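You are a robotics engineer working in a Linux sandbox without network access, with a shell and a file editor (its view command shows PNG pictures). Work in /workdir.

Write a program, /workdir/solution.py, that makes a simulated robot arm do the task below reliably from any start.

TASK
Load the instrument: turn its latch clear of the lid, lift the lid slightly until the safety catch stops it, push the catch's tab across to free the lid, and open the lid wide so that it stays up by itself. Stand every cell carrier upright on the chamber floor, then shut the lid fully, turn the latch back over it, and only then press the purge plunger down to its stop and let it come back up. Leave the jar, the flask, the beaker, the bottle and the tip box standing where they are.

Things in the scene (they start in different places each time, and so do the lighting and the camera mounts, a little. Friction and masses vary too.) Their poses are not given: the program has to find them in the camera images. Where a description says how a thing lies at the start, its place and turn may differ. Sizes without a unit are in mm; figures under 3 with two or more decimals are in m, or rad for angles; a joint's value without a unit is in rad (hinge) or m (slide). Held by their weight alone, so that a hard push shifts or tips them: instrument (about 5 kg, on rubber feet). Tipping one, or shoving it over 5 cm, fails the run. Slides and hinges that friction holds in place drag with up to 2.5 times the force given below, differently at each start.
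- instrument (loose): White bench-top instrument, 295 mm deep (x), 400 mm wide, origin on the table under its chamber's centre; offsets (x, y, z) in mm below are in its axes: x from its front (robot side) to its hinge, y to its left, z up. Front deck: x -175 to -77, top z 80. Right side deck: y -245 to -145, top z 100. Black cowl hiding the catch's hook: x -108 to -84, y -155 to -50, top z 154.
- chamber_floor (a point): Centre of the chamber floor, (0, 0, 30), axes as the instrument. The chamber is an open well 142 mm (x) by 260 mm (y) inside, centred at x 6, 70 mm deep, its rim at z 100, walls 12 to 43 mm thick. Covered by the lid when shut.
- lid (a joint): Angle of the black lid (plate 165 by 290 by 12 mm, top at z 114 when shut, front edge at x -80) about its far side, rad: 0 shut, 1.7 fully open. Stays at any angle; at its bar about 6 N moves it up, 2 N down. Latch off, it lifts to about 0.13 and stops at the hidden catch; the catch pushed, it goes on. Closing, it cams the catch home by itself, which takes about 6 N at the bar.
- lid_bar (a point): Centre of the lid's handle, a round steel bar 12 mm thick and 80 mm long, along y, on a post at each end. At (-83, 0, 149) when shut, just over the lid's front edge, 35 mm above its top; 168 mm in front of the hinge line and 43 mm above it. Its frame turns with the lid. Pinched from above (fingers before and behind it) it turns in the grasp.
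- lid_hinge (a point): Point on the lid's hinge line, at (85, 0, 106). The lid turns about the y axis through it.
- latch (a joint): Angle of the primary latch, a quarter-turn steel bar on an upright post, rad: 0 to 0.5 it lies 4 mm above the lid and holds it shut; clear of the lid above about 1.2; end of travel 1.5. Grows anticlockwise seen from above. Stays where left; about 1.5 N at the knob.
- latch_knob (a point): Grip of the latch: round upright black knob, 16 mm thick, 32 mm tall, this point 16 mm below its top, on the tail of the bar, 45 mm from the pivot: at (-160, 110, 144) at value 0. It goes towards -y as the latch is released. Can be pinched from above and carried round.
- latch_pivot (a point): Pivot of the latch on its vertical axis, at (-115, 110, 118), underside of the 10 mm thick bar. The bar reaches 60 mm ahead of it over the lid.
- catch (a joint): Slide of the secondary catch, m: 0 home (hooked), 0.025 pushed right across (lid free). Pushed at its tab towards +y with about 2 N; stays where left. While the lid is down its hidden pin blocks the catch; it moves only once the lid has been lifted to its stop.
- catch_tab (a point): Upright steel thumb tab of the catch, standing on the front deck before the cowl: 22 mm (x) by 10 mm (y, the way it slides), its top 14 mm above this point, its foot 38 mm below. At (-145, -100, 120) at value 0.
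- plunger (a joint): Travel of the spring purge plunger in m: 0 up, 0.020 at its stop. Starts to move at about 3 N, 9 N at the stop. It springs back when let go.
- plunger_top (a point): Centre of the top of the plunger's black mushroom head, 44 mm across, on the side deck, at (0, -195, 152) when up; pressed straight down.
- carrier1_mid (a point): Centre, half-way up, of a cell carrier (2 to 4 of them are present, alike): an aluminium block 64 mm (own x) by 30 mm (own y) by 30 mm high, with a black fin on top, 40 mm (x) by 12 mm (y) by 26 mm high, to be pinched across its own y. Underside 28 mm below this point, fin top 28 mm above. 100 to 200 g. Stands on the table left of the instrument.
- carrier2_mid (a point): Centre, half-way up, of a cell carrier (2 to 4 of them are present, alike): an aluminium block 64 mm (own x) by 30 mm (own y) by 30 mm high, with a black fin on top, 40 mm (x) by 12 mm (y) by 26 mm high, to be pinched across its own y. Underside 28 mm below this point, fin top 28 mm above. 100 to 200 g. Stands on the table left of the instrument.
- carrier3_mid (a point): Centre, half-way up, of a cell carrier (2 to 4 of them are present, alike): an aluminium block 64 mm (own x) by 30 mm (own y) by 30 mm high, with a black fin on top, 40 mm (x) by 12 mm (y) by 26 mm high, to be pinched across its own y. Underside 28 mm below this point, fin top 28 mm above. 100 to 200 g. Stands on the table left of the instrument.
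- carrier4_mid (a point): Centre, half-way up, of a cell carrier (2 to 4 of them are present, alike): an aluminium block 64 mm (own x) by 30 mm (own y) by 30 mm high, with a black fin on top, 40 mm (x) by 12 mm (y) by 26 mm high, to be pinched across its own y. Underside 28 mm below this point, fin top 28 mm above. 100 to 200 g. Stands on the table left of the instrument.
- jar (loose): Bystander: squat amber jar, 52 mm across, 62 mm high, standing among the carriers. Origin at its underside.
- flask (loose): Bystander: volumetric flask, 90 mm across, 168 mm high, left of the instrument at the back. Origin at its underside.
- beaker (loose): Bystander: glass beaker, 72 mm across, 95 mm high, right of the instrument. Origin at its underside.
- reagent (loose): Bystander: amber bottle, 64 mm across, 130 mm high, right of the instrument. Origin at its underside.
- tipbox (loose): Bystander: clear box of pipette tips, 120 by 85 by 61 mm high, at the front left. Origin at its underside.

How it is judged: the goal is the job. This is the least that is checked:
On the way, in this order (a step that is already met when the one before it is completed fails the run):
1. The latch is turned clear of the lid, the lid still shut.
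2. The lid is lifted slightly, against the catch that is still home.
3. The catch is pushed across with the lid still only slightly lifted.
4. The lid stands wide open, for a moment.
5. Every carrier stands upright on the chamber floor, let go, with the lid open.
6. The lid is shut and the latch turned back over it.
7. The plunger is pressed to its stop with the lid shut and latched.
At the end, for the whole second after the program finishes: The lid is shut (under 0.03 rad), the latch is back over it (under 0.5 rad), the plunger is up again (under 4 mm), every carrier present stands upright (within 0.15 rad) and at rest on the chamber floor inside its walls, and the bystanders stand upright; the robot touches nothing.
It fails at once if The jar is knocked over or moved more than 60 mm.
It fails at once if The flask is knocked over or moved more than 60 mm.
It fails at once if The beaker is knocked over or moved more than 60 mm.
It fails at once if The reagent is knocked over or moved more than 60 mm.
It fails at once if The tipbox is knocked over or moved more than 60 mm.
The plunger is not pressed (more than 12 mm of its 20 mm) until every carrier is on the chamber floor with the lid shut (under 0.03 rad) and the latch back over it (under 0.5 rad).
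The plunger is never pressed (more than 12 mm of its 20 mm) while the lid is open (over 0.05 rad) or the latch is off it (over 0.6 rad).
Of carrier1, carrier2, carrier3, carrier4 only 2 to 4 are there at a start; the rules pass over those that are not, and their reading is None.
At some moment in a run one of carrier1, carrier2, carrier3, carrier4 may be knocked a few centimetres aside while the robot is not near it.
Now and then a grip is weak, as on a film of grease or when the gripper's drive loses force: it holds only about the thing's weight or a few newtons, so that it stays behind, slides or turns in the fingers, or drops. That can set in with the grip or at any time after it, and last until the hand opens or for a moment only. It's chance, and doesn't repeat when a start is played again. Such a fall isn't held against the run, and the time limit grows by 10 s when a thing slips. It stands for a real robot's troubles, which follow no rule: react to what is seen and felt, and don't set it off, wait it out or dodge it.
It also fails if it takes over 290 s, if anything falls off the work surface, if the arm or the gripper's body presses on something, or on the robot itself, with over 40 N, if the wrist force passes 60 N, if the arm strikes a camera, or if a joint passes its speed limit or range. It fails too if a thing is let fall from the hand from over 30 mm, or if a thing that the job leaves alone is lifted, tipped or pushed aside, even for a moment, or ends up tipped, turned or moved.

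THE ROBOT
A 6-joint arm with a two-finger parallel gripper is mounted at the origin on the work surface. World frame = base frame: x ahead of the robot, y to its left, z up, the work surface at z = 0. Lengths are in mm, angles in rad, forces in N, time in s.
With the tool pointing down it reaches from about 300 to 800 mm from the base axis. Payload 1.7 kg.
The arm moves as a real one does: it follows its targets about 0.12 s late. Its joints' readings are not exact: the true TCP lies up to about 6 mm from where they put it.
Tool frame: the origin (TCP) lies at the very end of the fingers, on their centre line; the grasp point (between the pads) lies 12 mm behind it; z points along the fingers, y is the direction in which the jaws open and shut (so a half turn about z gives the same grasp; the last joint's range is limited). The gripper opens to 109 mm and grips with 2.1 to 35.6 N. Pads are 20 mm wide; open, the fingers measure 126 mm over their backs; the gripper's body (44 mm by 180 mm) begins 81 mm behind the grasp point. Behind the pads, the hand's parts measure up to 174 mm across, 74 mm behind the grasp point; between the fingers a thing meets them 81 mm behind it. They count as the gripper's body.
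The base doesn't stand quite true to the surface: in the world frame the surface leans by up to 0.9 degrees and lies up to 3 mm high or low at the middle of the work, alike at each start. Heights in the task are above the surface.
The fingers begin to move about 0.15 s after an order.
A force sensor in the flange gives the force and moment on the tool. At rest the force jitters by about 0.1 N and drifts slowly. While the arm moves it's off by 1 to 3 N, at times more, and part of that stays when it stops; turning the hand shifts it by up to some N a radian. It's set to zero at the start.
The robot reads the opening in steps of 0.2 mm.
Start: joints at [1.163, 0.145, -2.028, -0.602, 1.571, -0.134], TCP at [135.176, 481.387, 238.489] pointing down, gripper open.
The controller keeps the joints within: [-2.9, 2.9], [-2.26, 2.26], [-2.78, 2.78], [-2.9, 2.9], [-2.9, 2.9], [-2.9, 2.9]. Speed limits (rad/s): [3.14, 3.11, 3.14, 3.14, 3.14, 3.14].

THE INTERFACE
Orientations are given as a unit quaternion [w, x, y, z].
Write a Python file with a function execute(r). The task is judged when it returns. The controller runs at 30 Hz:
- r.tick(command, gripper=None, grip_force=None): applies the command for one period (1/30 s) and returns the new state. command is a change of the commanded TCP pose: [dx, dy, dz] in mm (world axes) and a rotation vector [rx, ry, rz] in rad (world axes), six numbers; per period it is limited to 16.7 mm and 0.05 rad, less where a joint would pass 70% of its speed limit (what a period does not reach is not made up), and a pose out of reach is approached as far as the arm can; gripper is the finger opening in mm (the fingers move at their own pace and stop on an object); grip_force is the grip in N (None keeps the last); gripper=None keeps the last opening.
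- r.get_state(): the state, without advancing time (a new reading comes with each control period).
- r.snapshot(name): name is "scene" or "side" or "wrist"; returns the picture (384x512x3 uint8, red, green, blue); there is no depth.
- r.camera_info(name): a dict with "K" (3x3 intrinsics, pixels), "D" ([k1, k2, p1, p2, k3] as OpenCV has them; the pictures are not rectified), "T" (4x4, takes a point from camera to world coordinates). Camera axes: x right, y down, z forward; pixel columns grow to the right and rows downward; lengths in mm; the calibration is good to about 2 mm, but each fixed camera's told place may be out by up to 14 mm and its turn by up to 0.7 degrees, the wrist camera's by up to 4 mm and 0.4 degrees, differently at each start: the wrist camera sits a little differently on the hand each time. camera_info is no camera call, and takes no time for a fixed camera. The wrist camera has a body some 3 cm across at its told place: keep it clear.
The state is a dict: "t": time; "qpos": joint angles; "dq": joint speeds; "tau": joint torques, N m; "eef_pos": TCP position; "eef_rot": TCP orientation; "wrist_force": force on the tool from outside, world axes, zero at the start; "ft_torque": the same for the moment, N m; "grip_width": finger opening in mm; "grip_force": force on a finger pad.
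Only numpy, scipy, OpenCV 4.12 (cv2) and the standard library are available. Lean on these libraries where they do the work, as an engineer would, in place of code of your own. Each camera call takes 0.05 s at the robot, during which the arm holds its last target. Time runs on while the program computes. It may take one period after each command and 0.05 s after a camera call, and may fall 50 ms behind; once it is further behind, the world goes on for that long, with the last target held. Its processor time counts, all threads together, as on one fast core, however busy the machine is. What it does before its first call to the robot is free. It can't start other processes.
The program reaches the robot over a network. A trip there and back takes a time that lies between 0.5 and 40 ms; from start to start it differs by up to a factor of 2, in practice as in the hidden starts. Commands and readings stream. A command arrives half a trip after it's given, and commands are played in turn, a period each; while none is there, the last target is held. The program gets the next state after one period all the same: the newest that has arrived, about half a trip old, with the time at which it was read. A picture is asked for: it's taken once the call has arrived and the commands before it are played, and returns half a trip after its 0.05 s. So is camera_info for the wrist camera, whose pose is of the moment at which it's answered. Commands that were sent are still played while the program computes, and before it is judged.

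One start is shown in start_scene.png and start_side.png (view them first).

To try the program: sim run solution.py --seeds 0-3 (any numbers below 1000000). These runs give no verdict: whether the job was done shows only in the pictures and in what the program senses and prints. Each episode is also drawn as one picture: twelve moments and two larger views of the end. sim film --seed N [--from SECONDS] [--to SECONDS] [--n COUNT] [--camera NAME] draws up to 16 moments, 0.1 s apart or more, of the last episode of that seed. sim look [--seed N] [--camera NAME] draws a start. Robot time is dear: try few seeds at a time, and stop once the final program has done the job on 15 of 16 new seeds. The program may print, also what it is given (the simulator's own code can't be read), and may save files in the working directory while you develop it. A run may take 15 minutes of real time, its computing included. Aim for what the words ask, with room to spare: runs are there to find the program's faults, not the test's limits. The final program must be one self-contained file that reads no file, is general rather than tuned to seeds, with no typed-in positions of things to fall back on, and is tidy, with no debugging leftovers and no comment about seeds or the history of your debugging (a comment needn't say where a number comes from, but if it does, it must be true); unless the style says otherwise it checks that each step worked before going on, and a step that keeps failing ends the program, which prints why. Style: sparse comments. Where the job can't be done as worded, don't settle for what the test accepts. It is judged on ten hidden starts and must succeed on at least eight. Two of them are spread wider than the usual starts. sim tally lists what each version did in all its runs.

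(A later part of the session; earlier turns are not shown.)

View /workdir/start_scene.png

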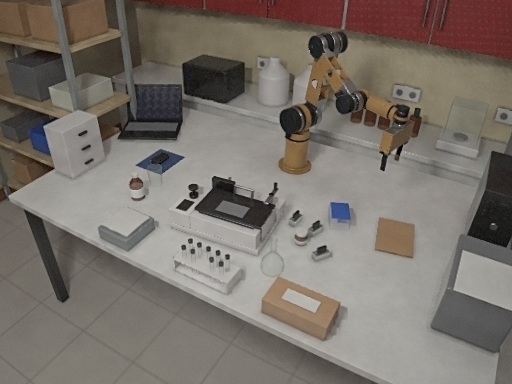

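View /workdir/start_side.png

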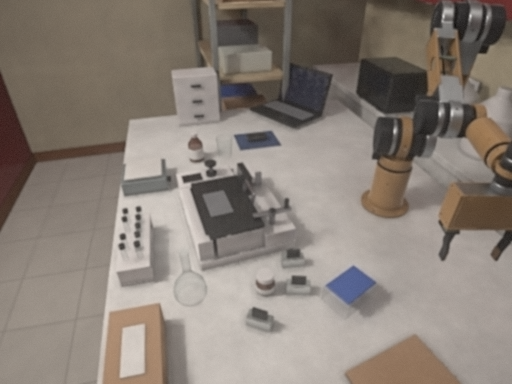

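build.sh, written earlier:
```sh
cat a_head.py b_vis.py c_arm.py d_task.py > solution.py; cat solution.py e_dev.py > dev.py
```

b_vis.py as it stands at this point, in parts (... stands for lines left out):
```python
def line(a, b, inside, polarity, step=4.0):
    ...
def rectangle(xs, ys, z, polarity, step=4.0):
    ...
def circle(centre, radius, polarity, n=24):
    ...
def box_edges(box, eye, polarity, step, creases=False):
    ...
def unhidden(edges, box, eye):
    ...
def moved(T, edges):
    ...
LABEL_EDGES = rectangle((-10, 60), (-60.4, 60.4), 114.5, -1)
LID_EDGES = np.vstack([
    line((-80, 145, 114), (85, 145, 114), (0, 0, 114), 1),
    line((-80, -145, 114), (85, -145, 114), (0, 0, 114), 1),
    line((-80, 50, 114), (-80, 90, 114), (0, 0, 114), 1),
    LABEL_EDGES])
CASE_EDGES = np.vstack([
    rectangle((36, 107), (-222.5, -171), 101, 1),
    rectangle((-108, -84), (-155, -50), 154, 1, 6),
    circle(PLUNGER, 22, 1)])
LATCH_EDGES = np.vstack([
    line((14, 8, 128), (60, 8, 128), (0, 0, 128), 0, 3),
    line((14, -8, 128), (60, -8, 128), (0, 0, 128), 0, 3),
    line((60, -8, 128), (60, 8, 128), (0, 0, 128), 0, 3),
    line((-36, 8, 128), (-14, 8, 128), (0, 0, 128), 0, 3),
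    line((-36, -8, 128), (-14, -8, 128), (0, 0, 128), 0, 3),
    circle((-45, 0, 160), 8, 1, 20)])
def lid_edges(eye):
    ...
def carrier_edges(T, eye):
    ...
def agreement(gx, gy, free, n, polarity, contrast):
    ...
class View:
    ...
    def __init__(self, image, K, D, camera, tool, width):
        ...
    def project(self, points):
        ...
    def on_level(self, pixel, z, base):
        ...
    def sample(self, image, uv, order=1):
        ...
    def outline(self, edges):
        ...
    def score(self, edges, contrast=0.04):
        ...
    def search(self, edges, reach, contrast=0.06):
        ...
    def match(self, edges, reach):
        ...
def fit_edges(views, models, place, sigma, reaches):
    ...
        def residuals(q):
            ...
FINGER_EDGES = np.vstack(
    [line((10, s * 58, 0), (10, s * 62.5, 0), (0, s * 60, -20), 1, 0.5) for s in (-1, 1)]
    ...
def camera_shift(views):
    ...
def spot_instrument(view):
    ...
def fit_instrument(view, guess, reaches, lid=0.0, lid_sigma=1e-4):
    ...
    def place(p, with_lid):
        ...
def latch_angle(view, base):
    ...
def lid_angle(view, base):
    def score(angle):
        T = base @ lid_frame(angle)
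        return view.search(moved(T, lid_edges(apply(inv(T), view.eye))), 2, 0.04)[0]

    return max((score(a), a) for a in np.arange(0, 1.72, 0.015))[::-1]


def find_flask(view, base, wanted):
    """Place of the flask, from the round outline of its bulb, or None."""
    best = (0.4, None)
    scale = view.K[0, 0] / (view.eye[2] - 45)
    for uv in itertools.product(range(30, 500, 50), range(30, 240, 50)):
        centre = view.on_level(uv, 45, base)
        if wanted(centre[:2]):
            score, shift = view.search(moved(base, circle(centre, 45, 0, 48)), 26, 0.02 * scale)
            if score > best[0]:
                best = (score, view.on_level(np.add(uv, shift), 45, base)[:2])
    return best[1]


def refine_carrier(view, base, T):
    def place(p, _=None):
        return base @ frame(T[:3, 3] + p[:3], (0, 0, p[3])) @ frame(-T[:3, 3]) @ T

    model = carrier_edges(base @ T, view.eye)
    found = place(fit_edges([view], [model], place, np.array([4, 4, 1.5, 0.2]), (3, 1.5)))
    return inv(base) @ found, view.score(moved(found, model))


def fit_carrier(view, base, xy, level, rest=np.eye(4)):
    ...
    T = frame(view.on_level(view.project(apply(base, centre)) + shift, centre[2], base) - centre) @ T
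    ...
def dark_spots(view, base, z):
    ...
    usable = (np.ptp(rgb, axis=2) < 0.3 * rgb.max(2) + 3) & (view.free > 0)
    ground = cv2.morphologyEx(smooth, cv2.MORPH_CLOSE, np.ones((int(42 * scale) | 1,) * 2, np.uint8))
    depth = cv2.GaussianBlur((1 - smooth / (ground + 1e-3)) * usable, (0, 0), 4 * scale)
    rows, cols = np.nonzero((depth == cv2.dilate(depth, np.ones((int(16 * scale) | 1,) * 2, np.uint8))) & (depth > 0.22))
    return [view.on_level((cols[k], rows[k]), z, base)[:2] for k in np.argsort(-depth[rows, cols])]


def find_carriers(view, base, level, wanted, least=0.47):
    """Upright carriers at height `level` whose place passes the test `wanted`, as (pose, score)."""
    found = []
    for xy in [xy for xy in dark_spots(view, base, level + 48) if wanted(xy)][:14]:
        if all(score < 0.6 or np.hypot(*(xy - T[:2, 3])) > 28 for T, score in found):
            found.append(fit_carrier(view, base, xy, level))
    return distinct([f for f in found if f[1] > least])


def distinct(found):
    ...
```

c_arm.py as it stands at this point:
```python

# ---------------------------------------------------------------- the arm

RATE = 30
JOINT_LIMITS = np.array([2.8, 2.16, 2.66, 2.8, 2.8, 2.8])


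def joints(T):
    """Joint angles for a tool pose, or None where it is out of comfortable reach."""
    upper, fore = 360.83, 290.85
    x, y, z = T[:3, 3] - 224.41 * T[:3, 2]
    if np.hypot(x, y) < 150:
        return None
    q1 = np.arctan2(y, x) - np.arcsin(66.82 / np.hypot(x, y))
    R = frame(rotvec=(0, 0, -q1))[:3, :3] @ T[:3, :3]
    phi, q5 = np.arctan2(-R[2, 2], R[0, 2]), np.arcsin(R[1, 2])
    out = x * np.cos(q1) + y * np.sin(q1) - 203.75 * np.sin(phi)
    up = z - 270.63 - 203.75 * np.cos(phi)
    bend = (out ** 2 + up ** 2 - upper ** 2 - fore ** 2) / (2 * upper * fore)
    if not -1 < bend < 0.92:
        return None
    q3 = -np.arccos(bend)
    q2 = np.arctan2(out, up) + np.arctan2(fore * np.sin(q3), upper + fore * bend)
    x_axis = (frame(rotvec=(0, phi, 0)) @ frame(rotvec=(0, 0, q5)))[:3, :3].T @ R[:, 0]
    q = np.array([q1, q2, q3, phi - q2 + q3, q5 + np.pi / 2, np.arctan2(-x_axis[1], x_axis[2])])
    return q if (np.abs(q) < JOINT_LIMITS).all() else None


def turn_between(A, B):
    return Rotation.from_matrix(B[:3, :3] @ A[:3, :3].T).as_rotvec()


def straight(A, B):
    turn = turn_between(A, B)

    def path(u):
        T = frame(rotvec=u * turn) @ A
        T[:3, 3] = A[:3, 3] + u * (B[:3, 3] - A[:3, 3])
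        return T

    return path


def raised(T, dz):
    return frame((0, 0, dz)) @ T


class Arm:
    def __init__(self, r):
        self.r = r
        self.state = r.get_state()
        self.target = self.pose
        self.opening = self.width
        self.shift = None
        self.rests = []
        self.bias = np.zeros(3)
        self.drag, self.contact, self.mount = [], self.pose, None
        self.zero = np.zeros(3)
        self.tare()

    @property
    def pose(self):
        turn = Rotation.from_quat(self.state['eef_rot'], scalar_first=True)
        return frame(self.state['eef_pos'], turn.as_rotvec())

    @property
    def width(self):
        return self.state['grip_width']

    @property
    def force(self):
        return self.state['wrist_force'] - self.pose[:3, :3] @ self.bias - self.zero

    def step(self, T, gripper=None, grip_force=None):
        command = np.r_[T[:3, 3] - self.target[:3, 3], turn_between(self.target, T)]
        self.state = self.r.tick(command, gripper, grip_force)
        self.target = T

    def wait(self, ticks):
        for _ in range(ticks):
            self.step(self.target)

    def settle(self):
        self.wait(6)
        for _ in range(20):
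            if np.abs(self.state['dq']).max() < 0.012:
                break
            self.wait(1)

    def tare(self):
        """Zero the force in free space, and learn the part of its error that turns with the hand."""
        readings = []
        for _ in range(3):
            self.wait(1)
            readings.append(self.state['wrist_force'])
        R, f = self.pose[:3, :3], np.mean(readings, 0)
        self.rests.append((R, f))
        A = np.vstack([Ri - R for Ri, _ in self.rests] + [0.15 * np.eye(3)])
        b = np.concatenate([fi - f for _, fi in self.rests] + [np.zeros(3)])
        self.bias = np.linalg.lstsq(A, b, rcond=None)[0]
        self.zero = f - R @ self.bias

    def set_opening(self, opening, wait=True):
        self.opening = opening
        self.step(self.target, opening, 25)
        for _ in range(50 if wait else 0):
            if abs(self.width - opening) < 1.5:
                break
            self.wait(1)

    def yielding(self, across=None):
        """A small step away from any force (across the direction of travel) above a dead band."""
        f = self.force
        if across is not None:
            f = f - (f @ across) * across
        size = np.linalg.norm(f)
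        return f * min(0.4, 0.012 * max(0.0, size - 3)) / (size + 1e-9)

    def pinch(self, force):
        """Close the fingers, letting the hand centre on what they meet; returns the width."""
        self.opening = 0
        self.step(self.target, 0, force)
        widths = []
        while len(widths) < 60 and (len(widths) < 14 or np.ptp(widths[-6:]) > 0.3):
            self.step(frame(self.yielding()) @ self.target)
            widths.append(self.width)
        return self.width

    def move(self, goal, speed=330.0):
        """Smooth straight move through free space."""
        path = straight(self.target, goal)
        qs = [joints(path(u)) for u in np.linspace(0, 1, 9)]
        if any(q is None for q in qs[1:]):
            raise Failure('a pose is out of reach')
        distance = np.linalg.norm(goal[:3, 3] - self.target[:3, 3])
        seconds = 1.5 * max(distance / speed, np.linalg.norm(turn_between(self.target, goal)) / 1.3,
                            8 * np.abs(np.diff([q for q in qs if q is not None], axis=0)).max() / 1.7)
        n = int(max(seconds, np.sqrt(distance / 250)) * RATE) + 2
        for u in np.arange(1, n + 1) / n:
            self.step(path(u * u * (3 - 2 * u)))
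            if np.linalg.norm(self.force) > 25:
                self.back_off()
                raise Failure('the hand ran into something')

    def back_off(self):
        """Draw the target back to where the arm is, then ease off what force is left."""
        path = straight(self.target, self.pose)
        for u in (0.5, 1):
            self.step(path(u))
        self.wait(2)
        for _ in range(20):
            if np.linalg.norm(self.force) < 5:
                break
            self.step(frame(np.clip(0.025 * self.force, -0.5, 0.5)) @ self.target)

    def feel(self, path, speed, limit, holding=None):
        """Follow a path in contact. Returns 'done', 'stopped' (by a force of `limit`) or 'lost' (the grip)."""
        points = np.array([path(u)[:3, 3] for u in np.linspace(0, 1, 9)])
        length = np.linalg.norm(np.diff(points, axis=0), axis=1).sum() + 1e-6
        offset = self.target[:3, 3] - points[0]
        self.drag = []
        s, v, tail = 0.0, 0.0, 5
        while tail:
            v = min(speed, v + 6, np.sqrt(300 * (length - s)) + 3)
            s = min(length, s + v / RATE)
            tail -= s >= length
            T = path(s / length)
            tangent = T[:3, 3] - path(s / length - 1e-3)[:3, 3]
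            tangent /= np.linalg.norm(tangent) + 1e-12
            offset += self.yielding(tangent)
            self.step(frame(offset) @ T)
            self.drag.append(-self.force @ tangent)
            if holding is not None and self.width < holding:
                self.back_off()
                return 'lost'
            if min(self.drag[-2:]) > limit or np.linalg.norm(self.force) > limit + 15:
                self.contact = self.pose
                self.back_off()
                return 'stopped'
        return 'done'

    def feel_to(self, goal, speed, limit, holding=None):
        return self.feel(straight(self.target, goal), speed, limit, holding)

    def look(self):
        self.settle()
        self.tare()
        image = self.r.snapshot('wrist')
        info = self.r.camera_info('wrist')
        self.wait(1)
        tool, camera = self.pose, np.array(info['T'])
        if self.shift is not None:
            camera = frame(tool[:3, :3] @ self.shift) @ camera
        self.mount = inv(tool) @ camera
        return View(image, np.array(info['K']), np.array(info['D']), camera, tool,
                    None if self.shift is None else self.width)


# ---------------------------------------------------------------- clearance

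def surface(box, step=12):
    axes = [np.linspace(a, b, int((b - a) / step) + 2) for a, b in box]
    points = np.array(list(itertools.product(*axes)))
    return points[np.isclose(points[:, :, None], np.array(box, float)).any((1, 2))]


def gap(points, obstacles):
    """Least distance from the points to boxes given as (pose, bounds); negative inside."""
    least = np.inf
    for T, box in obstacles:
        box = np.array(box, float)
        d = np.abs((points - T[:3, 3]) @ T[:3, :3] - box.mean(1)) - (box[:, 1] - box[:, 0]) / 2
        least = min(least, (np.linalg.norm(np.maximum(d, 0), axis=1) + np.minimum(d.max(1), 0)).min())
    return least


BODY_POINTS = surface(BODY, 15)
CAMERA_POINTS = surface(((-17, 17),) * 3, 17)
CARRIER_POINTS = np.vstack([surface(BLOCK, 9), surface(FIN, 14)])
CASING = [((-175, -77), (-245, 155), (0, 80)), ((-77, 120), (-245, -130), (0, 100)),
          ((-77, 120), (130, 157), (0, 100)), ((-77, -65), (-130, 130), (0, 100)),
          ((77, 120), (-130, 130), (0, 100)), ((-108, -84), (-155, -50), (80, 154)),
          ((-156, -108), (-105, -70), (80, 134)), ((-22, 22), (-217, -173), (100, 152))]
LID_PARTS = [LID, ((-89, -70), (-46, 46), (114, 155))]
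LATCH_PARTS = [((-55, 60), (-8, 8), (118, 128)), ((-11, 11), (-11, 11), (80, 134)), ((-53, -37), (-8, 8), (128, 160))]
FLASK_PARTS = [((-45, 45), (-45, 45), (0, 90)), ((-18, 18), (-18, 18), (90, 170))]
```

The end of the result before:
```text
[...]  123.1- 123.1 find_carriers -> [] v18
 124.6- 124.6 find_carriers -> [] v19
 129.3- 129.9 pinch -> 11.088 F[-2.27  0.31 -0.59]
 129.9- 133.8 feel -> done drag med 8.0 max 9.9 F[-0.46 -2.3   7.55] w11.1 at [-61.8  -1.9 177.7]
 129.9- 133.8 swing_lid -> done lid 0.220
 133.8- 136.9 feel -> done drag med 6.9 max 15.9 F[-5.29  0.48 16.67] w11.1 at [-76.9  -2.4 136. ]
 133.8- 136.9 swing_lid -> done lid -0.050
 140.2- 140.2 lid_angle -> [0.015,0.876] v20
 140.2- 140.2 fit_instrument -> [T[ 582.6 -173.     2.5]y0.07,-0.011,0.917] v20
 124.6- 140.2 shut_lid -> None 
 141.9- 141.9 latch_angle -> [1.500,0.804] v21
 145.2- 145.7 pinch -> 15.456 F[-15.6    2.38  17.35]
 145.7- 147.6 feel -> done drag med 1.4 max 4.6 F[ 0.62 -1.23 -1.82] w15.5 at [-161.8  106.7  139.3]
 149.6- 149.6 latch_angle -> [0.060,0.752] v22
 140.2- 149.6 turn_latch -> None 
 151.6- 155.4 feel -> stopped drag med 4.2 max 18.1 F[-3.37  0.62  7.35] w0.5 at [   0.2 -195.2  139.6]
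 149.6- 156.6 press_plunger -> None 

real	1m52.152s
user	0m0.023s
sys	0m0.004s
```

```bash
cd /workdir; python3 -c "
exec(open('vw.py').read())
L,V=load('61565');L7,V7=load('26585');L9,V9=load('77306')
W=[V[16],V[19],V[23],V7[21],V9[17],V9[9]]
show(W,range(6),2,2);trace(L,103.3,104.2,2);print();trace(L7,73.1,74.6,2)
for LL in (L,L7,L9):
  z=[x for x in LL if x[0]>LL[-1][0]-6 and x[3][2]>2.5][0];print(z[2])
for VV in (V,V7,V9):print(apply(VV[-1]['base'],PLUNGER))
"
```

View /workdir/d/m.png

```text
103.30 [337.4 358.   62.1] [0.8 1.2 8.8] [-0.2  0.1  0.2] 25.0 0.0
103.37 [337.4 357.9  58.7] [0.5 0.9 8. ] [ 0.5 -0.2  0.3] 25.0 0.0
103.43 [337.4 357.9  55.4] [0.2 0.6 7.1] [ 1.1 -0.2 -1.2] 25.0 0.0
103.50 [337.4 357.9  52.1] [0.1 0.4 6.5] [ 0.9 -1.1 -0.7] 25.0 0.0
103.57 [337.4 357.9  48.7] [0.1 0.4 6.4] [0.1 0.1 0.1] 25.0 0.0
103.63 [337.5 357.8  45.4] [0.3 0.6 6.8] [-3.4 -3.  13. ] 25.0 7.0
103.70 [338.1 358.5  47.9] [1.5 1.5 3.9] [-4.6 -4.2 23.2] 25.0 11.9
103.77 [338.7 359.2  52. ] [ 2.2  2.  -0.4] [-3.8 -4.1 25.1] 24.9 13.3
103.83 [338.6 359.1  52.2] [ 2.2  2.1 -0.1] [ 0.9 -0.9  5.6] 25.0 3.5
103.90 [338.7 359.1  52.4] [2.  2.  0.2] [1.5 0.4 0.2] 25.0 0.6
103.97 [338.7 359.1  52.4] [1.8 1.8 0.2] [1.  1.1 0.4] 25.0 0.5
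104.03 [338.7 359.1  52.4] [1.6 1.6 0.3] [ 0.6  0.2 -0.6] 25.2 0.3
104.10 [338.7 359.1  52.8] [ 1.6  1.3 -0.1] [ 0.4 -0.  -0.7] 27.2 0.1
104.17 [338.7 359.1  56. ] [ 1.4  1.1 -3. ] [ 0.5  1.1 -0.5] 27.9 0.0

73.11 [481.1 187.9  33.2] [ 1.9  0.5 -2.6] [-1.3  0.1 -0.4] 25.0 0.0
73.17 [481.1 187.9  33.6] [ 1.8  0.5 -1.6] [-0.9  0.3 -0.1] 25.0 0.0
73.24 [481.1 187.9  33.6] [1.7 0.5 0.4] [-1.1  0.7 -0.2] 25.0 0.0
73.31 [481.1 187.9  33.6] [1.7 0.5 1.5] [-0.8  0.   0.3] 24.9 0.0
73.38 [481.1 187.9  33.6] [1.4 0.4 1.6] [-0.9  0.6 -0.1] 18.6 0.0
73.44 [481.1 187.9  33.6] [1.  0.4 1.3] [-1.  -0.   1.6] 11.8 35.0
73.51 [481.1 187.9  33.6] [1.  0.3 1.3] [-0.4  0.6  1.5] 11.8 35.0
73.58 [481.1 187.9  33.6] [1.  0.3 1.3] [-0.6  0.7  1.4] 11.8 35.0
73.64 [481.1 187.9  33.6] [0.8 0.3 1.2] [-0.4  0.   0.9] 11.9 11.1
73.71 [481.1 187.9  34.2] [0.3 0.2 0.1] [-0.8  0.2 -0.5] 11.9 5.9
73.78 [481.1 187.9  35.6] [ 0.1  0.1 -1.3] [-0.5  0.3 -0.6] 11.9 5.7
73.84 [481.1 187.9  37.8] [-0.3  0.2 -3.1] [-0.6  0.4 -0.9] 11.9 5.7
73.91 [481.1 187.9  40.8] [-0.4  0.3 -4.6] [-0.5 -0.6 -0.7] 11.9 5.7
73.97 [481.1 187.9  44.1] [-0.3  0.4 -5.4] [-0.4 -0.1 -0.8] 11.9 5.7
74.04 [481.1 187.9  47.4] [-0.1  0.5 -5.3] [ 0.1  0.9 -0.5] 11.9 5.7
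74.11 [481.1 187.9  50.8] [ 0.1  0.6 -4.9] [-0.2  0.5  0.1] 11.9 5.7
74.17 [481.1 187.9  54. ] [ 0.3  0.6 -4.5] [-0.1 -0.2  0.1] 11.9 5.7
74.24 [481.1 187.9  56.4] [ 0.3  0.6 -3.6] [-0.2 -0.4 -0.8] 11.4 5.7
74.31 [481.1 187.9  58.1] [ 0.6  0.7 -1.9] [-0.1 -0.8 -0.1] 4.4 0.0
74.38 [481.7 188.5  56.2] [0.1 0.  2.3] [-0.8 -0.9  0.1] 1.0 0.0
74.44 [481.7 188.5  56.2] [0.2 0.1 3. ] [ 0.1 -1.1 -0.9] 0.5 0.0
74.51 [481.7 188.5  56.2] [-0.1  0.3  2.4] [ 0.2 -0.5  0.5] 0.5 0.0
74.58 [481.7 188.5  56.2] [-0.5  0.3  1.5] [-0.4 -0.2  0.1] 0.5 0.0
[ 608.857 -285.622  157.3  ]
[ 596.803 -294.666  158.027]
[ 595.355 -366.471  159.118]
[ 608.54  -285.943  153.03 ]
[ 596.527 -295.028  152.765]
[ 595.303 -366.483  155.046]
```

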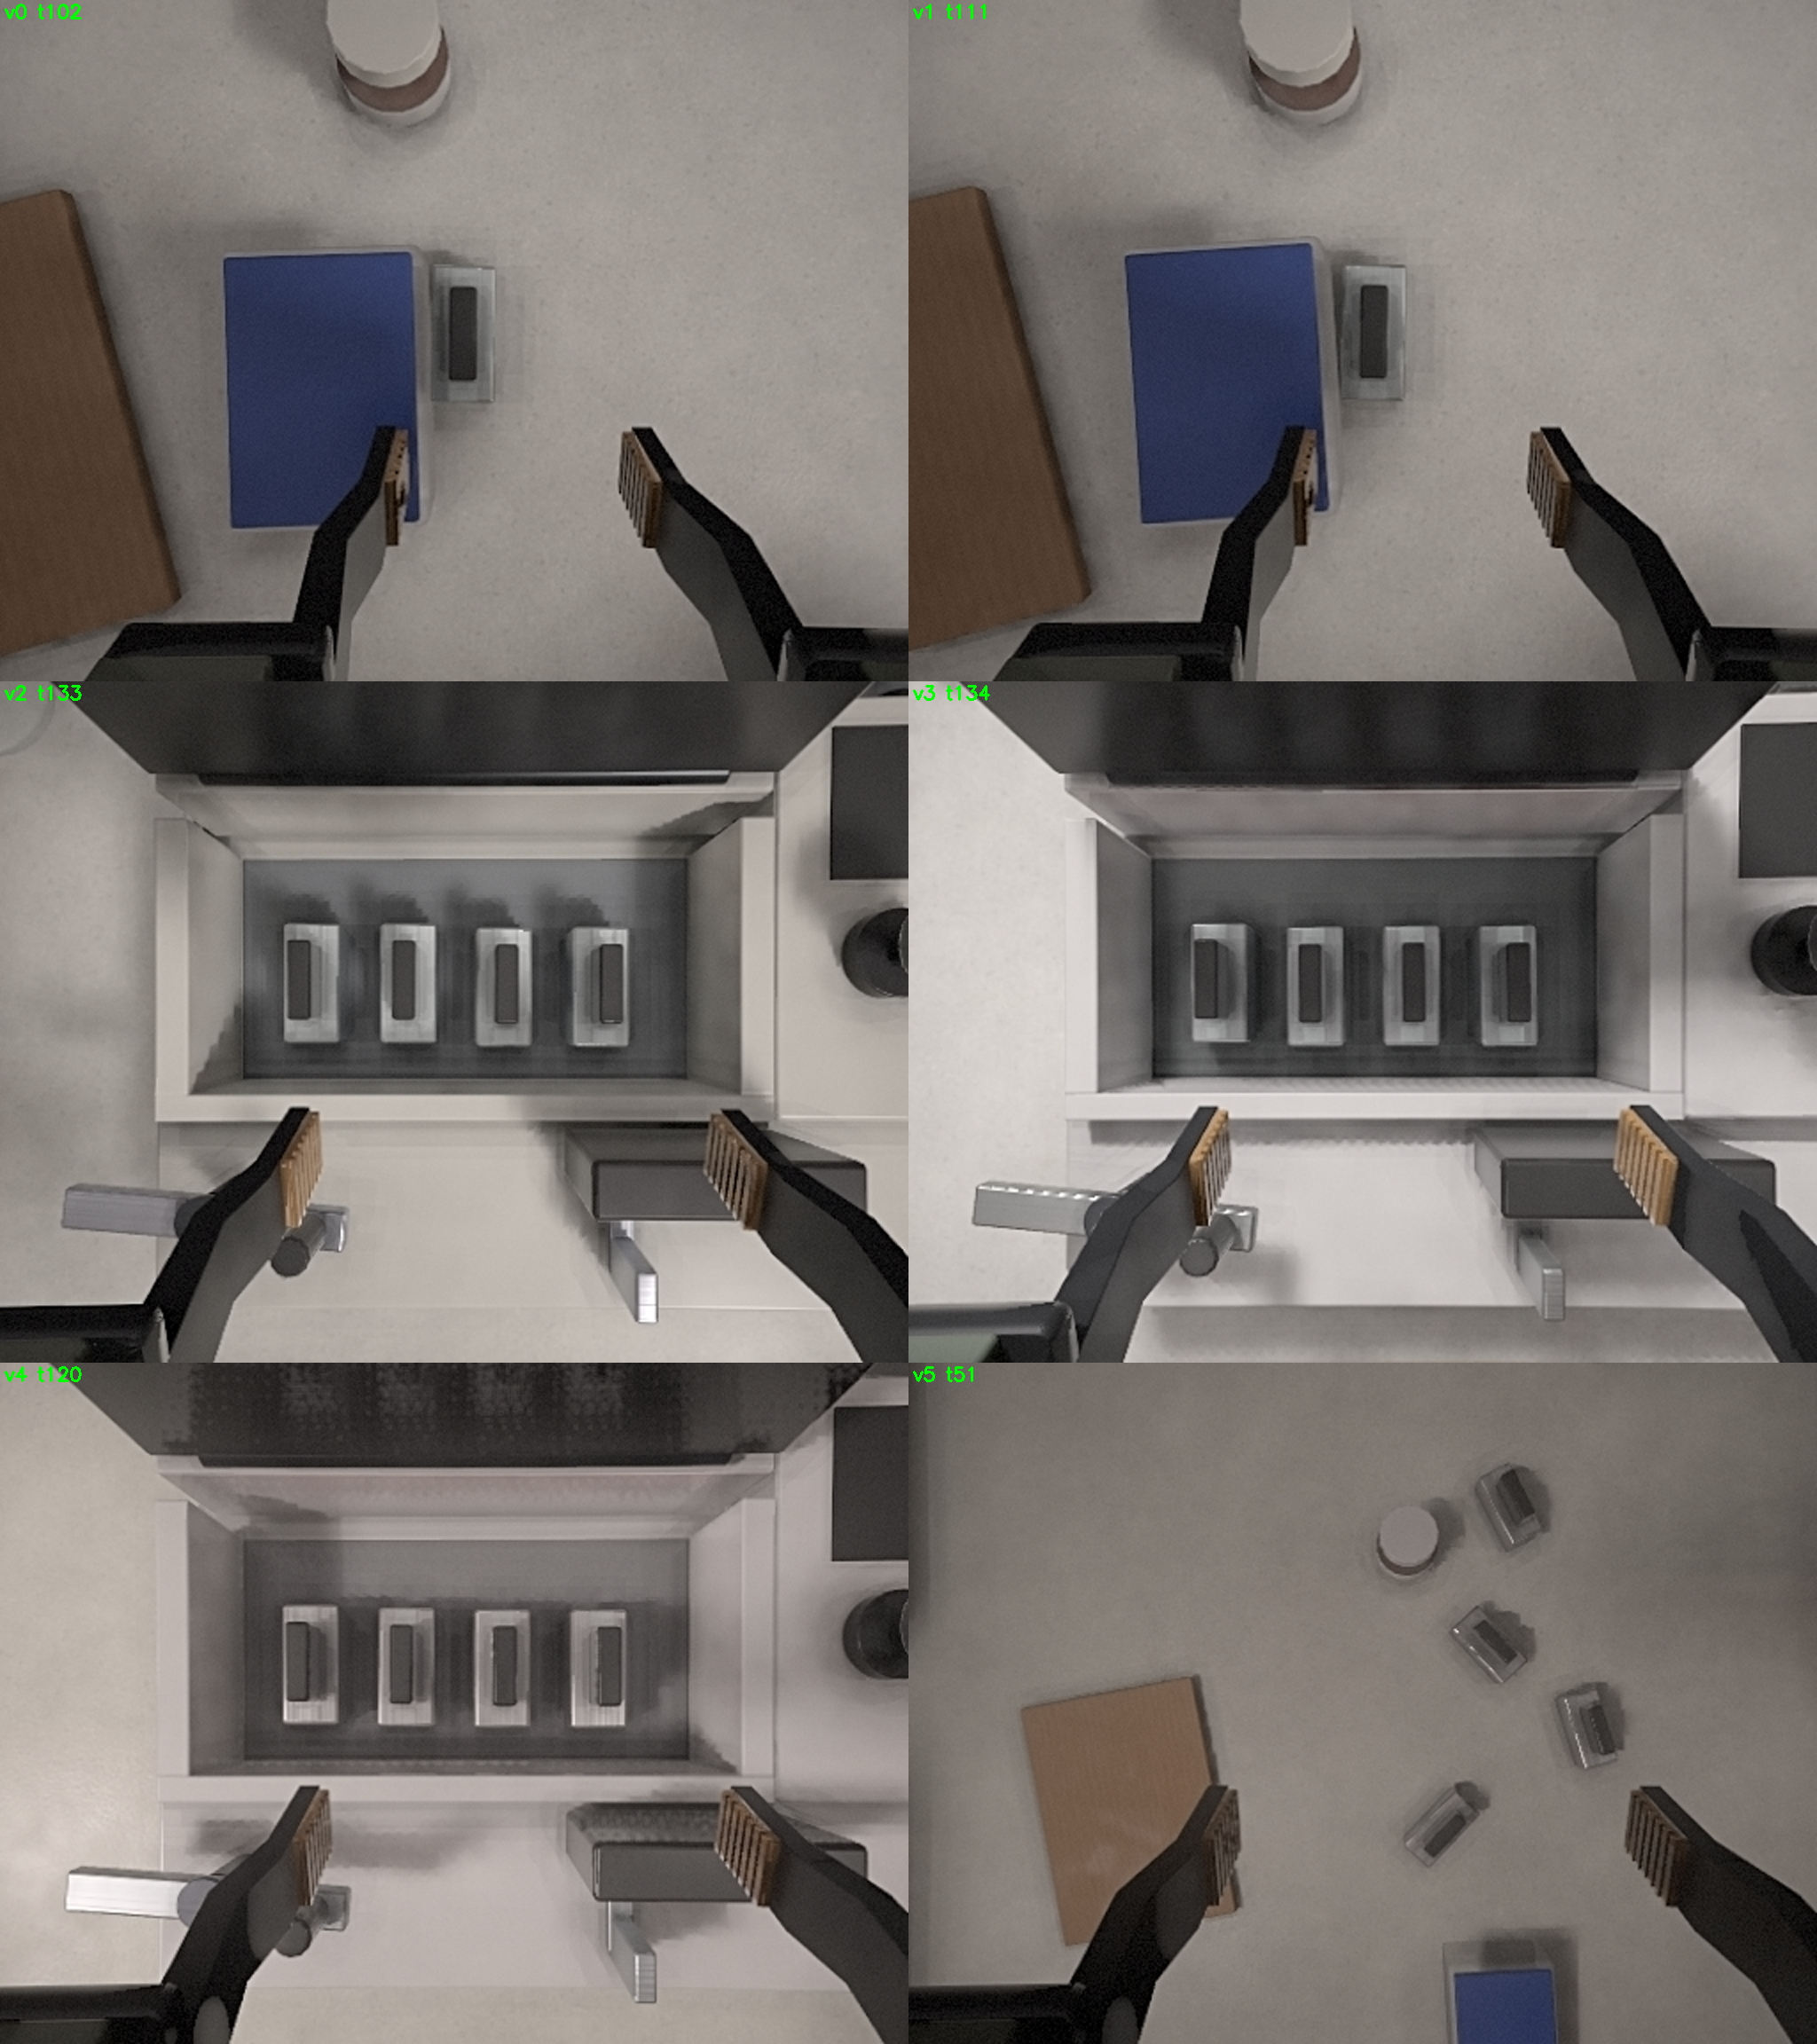

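```bash
cd /workdir; python3 - <<'E'
s=open('b_vis.py').read()
a=s.index("def find_flask");b=s.index("def refine_carrier")
s=s[:a]+'''def find_round(views, base, radius, z, wanted, least):
    """Place of the best round outline of this radius at height z, or None."""
    best = (least, None)
    for view in views:
        for uv in itertools.product(range(30, 500, 50), range(30, 340, 50)):
            centre = view.on_level(uv, z, base)
            if wanted(centre[:2]):
                score, shift = view.search(moved(base, circle(centre, radius, 0, 40)), 25, 0.015)
                if score > best[0]:
                    best = (score, view.on_level(np.add(uv, shift), z, base)[:2])
    return None if best[1] is None else frame((*best[1], 0))


def find_tipbox(views, base, wanted):
    """Pose of the tip box, from its blue top (112 by 77), or None."""
    best = (40, None)
    for view in views:
        rgb = cv2.blur(view.image, (3, 3)).astype(np.float32)
        blue = (rgb[..., 2] > 1.3 * rgb[..., :2].max(2) + 4).astype(np.uint8)
        for contour in cv2.findContours(blue, cv2.RETR_EXTERNAL, cv2.CHAIN_APPROX_SIMPLE)[0]:
            if cv2.contourArea(contour) > 500:
                points = np.float32([view.on_level(uv, 61, base)[:2] for uv in cv2.convexHull(contour)[:, 0]])
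                xy, (a, b), degrees = cv2.minAreaRect(points)
                error = abs(max(a, b) - 112) + abs(min(a, b) - 77)
                if wanted(xy) and error < best[0]:
                    best = (error, frame((*xy, 0), (0, 0, np.radians(degrees + 90 * (b > a)))))
    return best[1]


'''+s[b:]
a=s.index("def find_carriers")
s=s[:a]+'''def find_carriers(view, base, level, wanted, hints=(), least=0.47):
    """Upright carriers at height `level` whose place passes the test `wanted`, as (pose, score)."""
    found = []
    for xy in [xy for xy in list(hints) + dark_spots(view, base, level + 48) if wanted(xy)][:36]:
        if all(score < 0.68 or np.hypot(*(xy - T[:2, 3])) > 28 for T, score in found):
            found.append(fit_carrier(view, base, xy, level))
    return distinct([f for f in found if f[1] > least])


def distinct(found):
    """The best scoring of the (pose, score) pairs that don't overlap."""
    kept = []
    for T, score in sorted(found, key=lambda f: -f[1]):
        if gap(apply(T, CORE_POINTS), [(other, BLOCK) for other, _ in kept]) > 1:
            kept.append((T, score))
    return kept
'''
open('b_vis.py','w').write(s)
s=open('c_arm.py').read()
a=s.index("def gap(");b=s.index("BODY_POINTS")
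s=s[:a]+'''def gap(points, obstacles):
    """Least distance from the points to (pose, box or (radius, heights)) obstacles; negative inside."""
    least = np.inf
    for T, shape in obstacles:
        p = (points - T[:3, 3]) @ T[:3, :3]
        if len(shape) == 2:
            p, shape = np.c_[np.hypot(p[:, 0], p[:, 1]), p[:, 2]], ((-shape[0], shape[0]), shape[1])
        box = np.array(shape, float)
        d = np.abs(p - box.mean(1)) - (box[:, 1] - box[:, 0]) / 2
        least = min(least, (np.linalg.norm(np.maximum(d, 0), axis=1) + np.minimum(d.max(1), 0)).min())
    return least


'''+s[b:]
s=s.replace("CASING = ","CORE_POINTS = surface(((-29, 29), (-12, 12), (14, 16)), 6)\nCASING = ")
s=s.replace("((-22, 22), (-217, -173), (100, 152))]","((-22, 22), (-217, -173), (100, 154))]")
s=s.replace("FLASK_PARTS = [((-45, 45), (-45, 45), (0, 90)), ((-18, 18), (-18, 18), (90, 170))]","FLASK_PARTS = [(47, (0, 90)), (17, (90, 170))]\nJAR_PARTS = [(26, (0, 62))]\nTIPBOX_PARTS = [((-60, 60), (-42.5, 42.5), (0, 61))]")
open('c_arm.py','w').write(s)
E
sh build.sh; cat > t5.py <<'E'
exec(open('vw.py').read())
L7,V7=load('26585');trace(L7,81.2,82.4,3)
out=[]
_s=View.search
def search(self,*a):
    r=_s(self,*a);S.append(r[0]);return r
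View.search=search
sets=[]
for s in data:
    sh=camera_shift([mk(x) for x in s[2:4]]);W=[mk(x,sh) for x in s[3:7]]
    T,_,sc=fit_instrument(W[2],spot_instrument(W[2]),(8,4,2));sets.append((W[0],T))
for k in range(4):
    L,V=load(k);sets+=[(View(*V[i]['args']),V[i]['base']) for i in (8,9)]
for v,T in sets:
    w=lambda xy: xy[1]>170 and 250<np.hypot(*apply(T,(*xy,0))[:2])<850
    S=[];t=time.time();j=find_round([v],T,22.5,62,w,.3);t=time.time()-t;sj=np.sort(S)[::-1][:4]
    S=[];f=find_round([v],T,45,45,lambda xy:xy[0]>0 and 170<xy[1]<600,.3);sf=np.sort(S)[::-1][:4]
    b=find_tipbox([v],T,w);print(sj,sf,b is not None,round(t,2))
    E=[moved(T@j,circle((0,0,62),22.5,0))]
    if f is not None:E.append(moved(T@f,circle((0,0,45),45,0)))
    if b is not None:E.append(moved(T@b,rectangle((-60,60),(-42.5,42.5),61,0)))
    out.append(draw(v,E,2)[:,200:900])
cv2.imwrite('d/m.png',cv2.resize(np.vstack([np.hstack(out[i:i+5]) for i in (0,5,10)]),None,fx=.6,fy=.6,interpolation=cv2.INTER_AREA))
for k,i in (('61565',23),('26585',21),('77306',17)):
    L,V=load(k);t=time.time();print([(*C[:2,3].round().tolist(),round(float(sc),2)) for C,sc in find_carriers(View(*V[i]['args']),V[i]['base'],30,lambda xy: -62 < xy[0] < 74 and abs(xy[1]) < 127,least=.3)],time.time()-t)
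E
python3 t5.py
```

View /workdir/d/m.png

```text
81.20 [645.  260.3  35. ] [1.9 0.3 2. ] [ 0.9  0.1 -0.4] 22.5 0.0
81.30 [645.  260.3  35. ] [ 1.2 -0.1  1.4] [ 0.7 -0.5  1.2] 11.8 35.0
81.40 [645.  260.3  35. ] [ 1.2 -0.   1.4] [0.8 0.6 1.6] 11.8 35.0
81.50 [645.  260.3  35. ] [ 1.1 -0.1  1.4] [1.4 0.4 1.6] 11.9 19.7
81.60 [645.  260.3  36.2] [ 0.3 -0.4 -0.7] [ 0.7  0.5 -0.5] 11.9 3.0
81.70 [645.  260.3  39.2] [-0.  -0.5 -3.2] [ 1.   0.6 -1.1] 11.9 2.9
81.80 [645.  260.3  43.8] [ 0.  -0.4 -5.1] [ 0.4  0.  -0. ] 11.9 2.9
81.90 [645.  260.3  48.8] [ 0.2 -0.3 -5.4] [ 0.4 -0.3 -0.2] 11.9 2.9
82.00 [645.  260.3  53.8] [ 0.3  0.2 -4.7] [ 0.   0.1 -0.8] 11.9 2.9
82.10 [645.  260.3  57.9] [ 0.4  0.4 -3.5] [ 0.7 -0.4 -0.9] 11.1 2.8
82.20 [645.3 260.6  58.6] [0.3 0.3 0.3] [ 0.6 -0.4 -0.2] 1.5 0.0
82.30 [645.6 260.9  57.6] [0.1 0.1 2.9] [ 0.5 -0.4 -1.1] 0.5 0.0
82.40 [645.6 260.9  57.6] [0.  0.4 3. ] [ 0.3  0.6 -0.4] 0.5 0.0
[0.927 0.599 0.569 0.532] [0.742 0.367 0.349 0.336] True 0.08
[0.819 0.631 0.608 0.569] [0.56  0.416 0.352 0.321] True 0.09
[0.884 0.687 0.618 0.612] [0.718 0.472 0.46  0.397] True 0.09
[0.845 0.622 0.617 0.597] [0.608 0.601 0.37  0.333] False 0.08
[0.603 0.575 0.549 0.536] [0.761 0.452 0.45  0.357] False 0.09
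[0.937 0.593 0.564 0.543] [0.574 0.453 0.368 0.335] False 0.09
[0.939 0.661 0.614 0.605] [0.66  0.39  0.37  0.316] False 0.1
[0.818 0.657 0.622 0.61 ] [0.781 0.772 0.452 0.451] False 0.08
[0.748 0.609 0.607 0.563] [0.454 0.435 0.374 0.311] True 0.11
[0.87  0.661 0.573 0.558] [0.801 0.512 0.48  0.461] False 0.08
[0.847 0.6   0.595 0.58 ] [0.426 0.375 0.314 0.294] True 0.11
[0.871 0.606 0.581 0.551] [0.76  0.453 0.412 0.406] False 0.09
[0.878 0.724 0.676 0.669] [0.444 0.441 0.375 0.271] False 0.11
[0.909 0.65  0.619 0.546] [0.524 0.477 0.445 0.437] False 0.08
[0.861 0.578 0.529 0.47 ] [] True 0.1
[(-12.0, -21.0, 0.93), (-10.0, 31.0, 0.91), (-12.0, -73.0, 0.78), (-10.0, 84.0, 0.75), (-56.0, 66.0, 0.39)] 0.7609169483184814
[(-12.0, -20.0, 0.91), (-12.0, -72.0, 0.72), (-10.0, 84.0, 0.71), (-12.0, 32.0, 0.68)] 0.8144657611846924
[(-12.0, -20.0, 0.91), (-12.0, -72.0, 0.73), (-10.0, 84.0, 0.64), (-11.0, 32.0, 0.61), (-61.0, -117.0, 0.31)] 0.764556884765625
```

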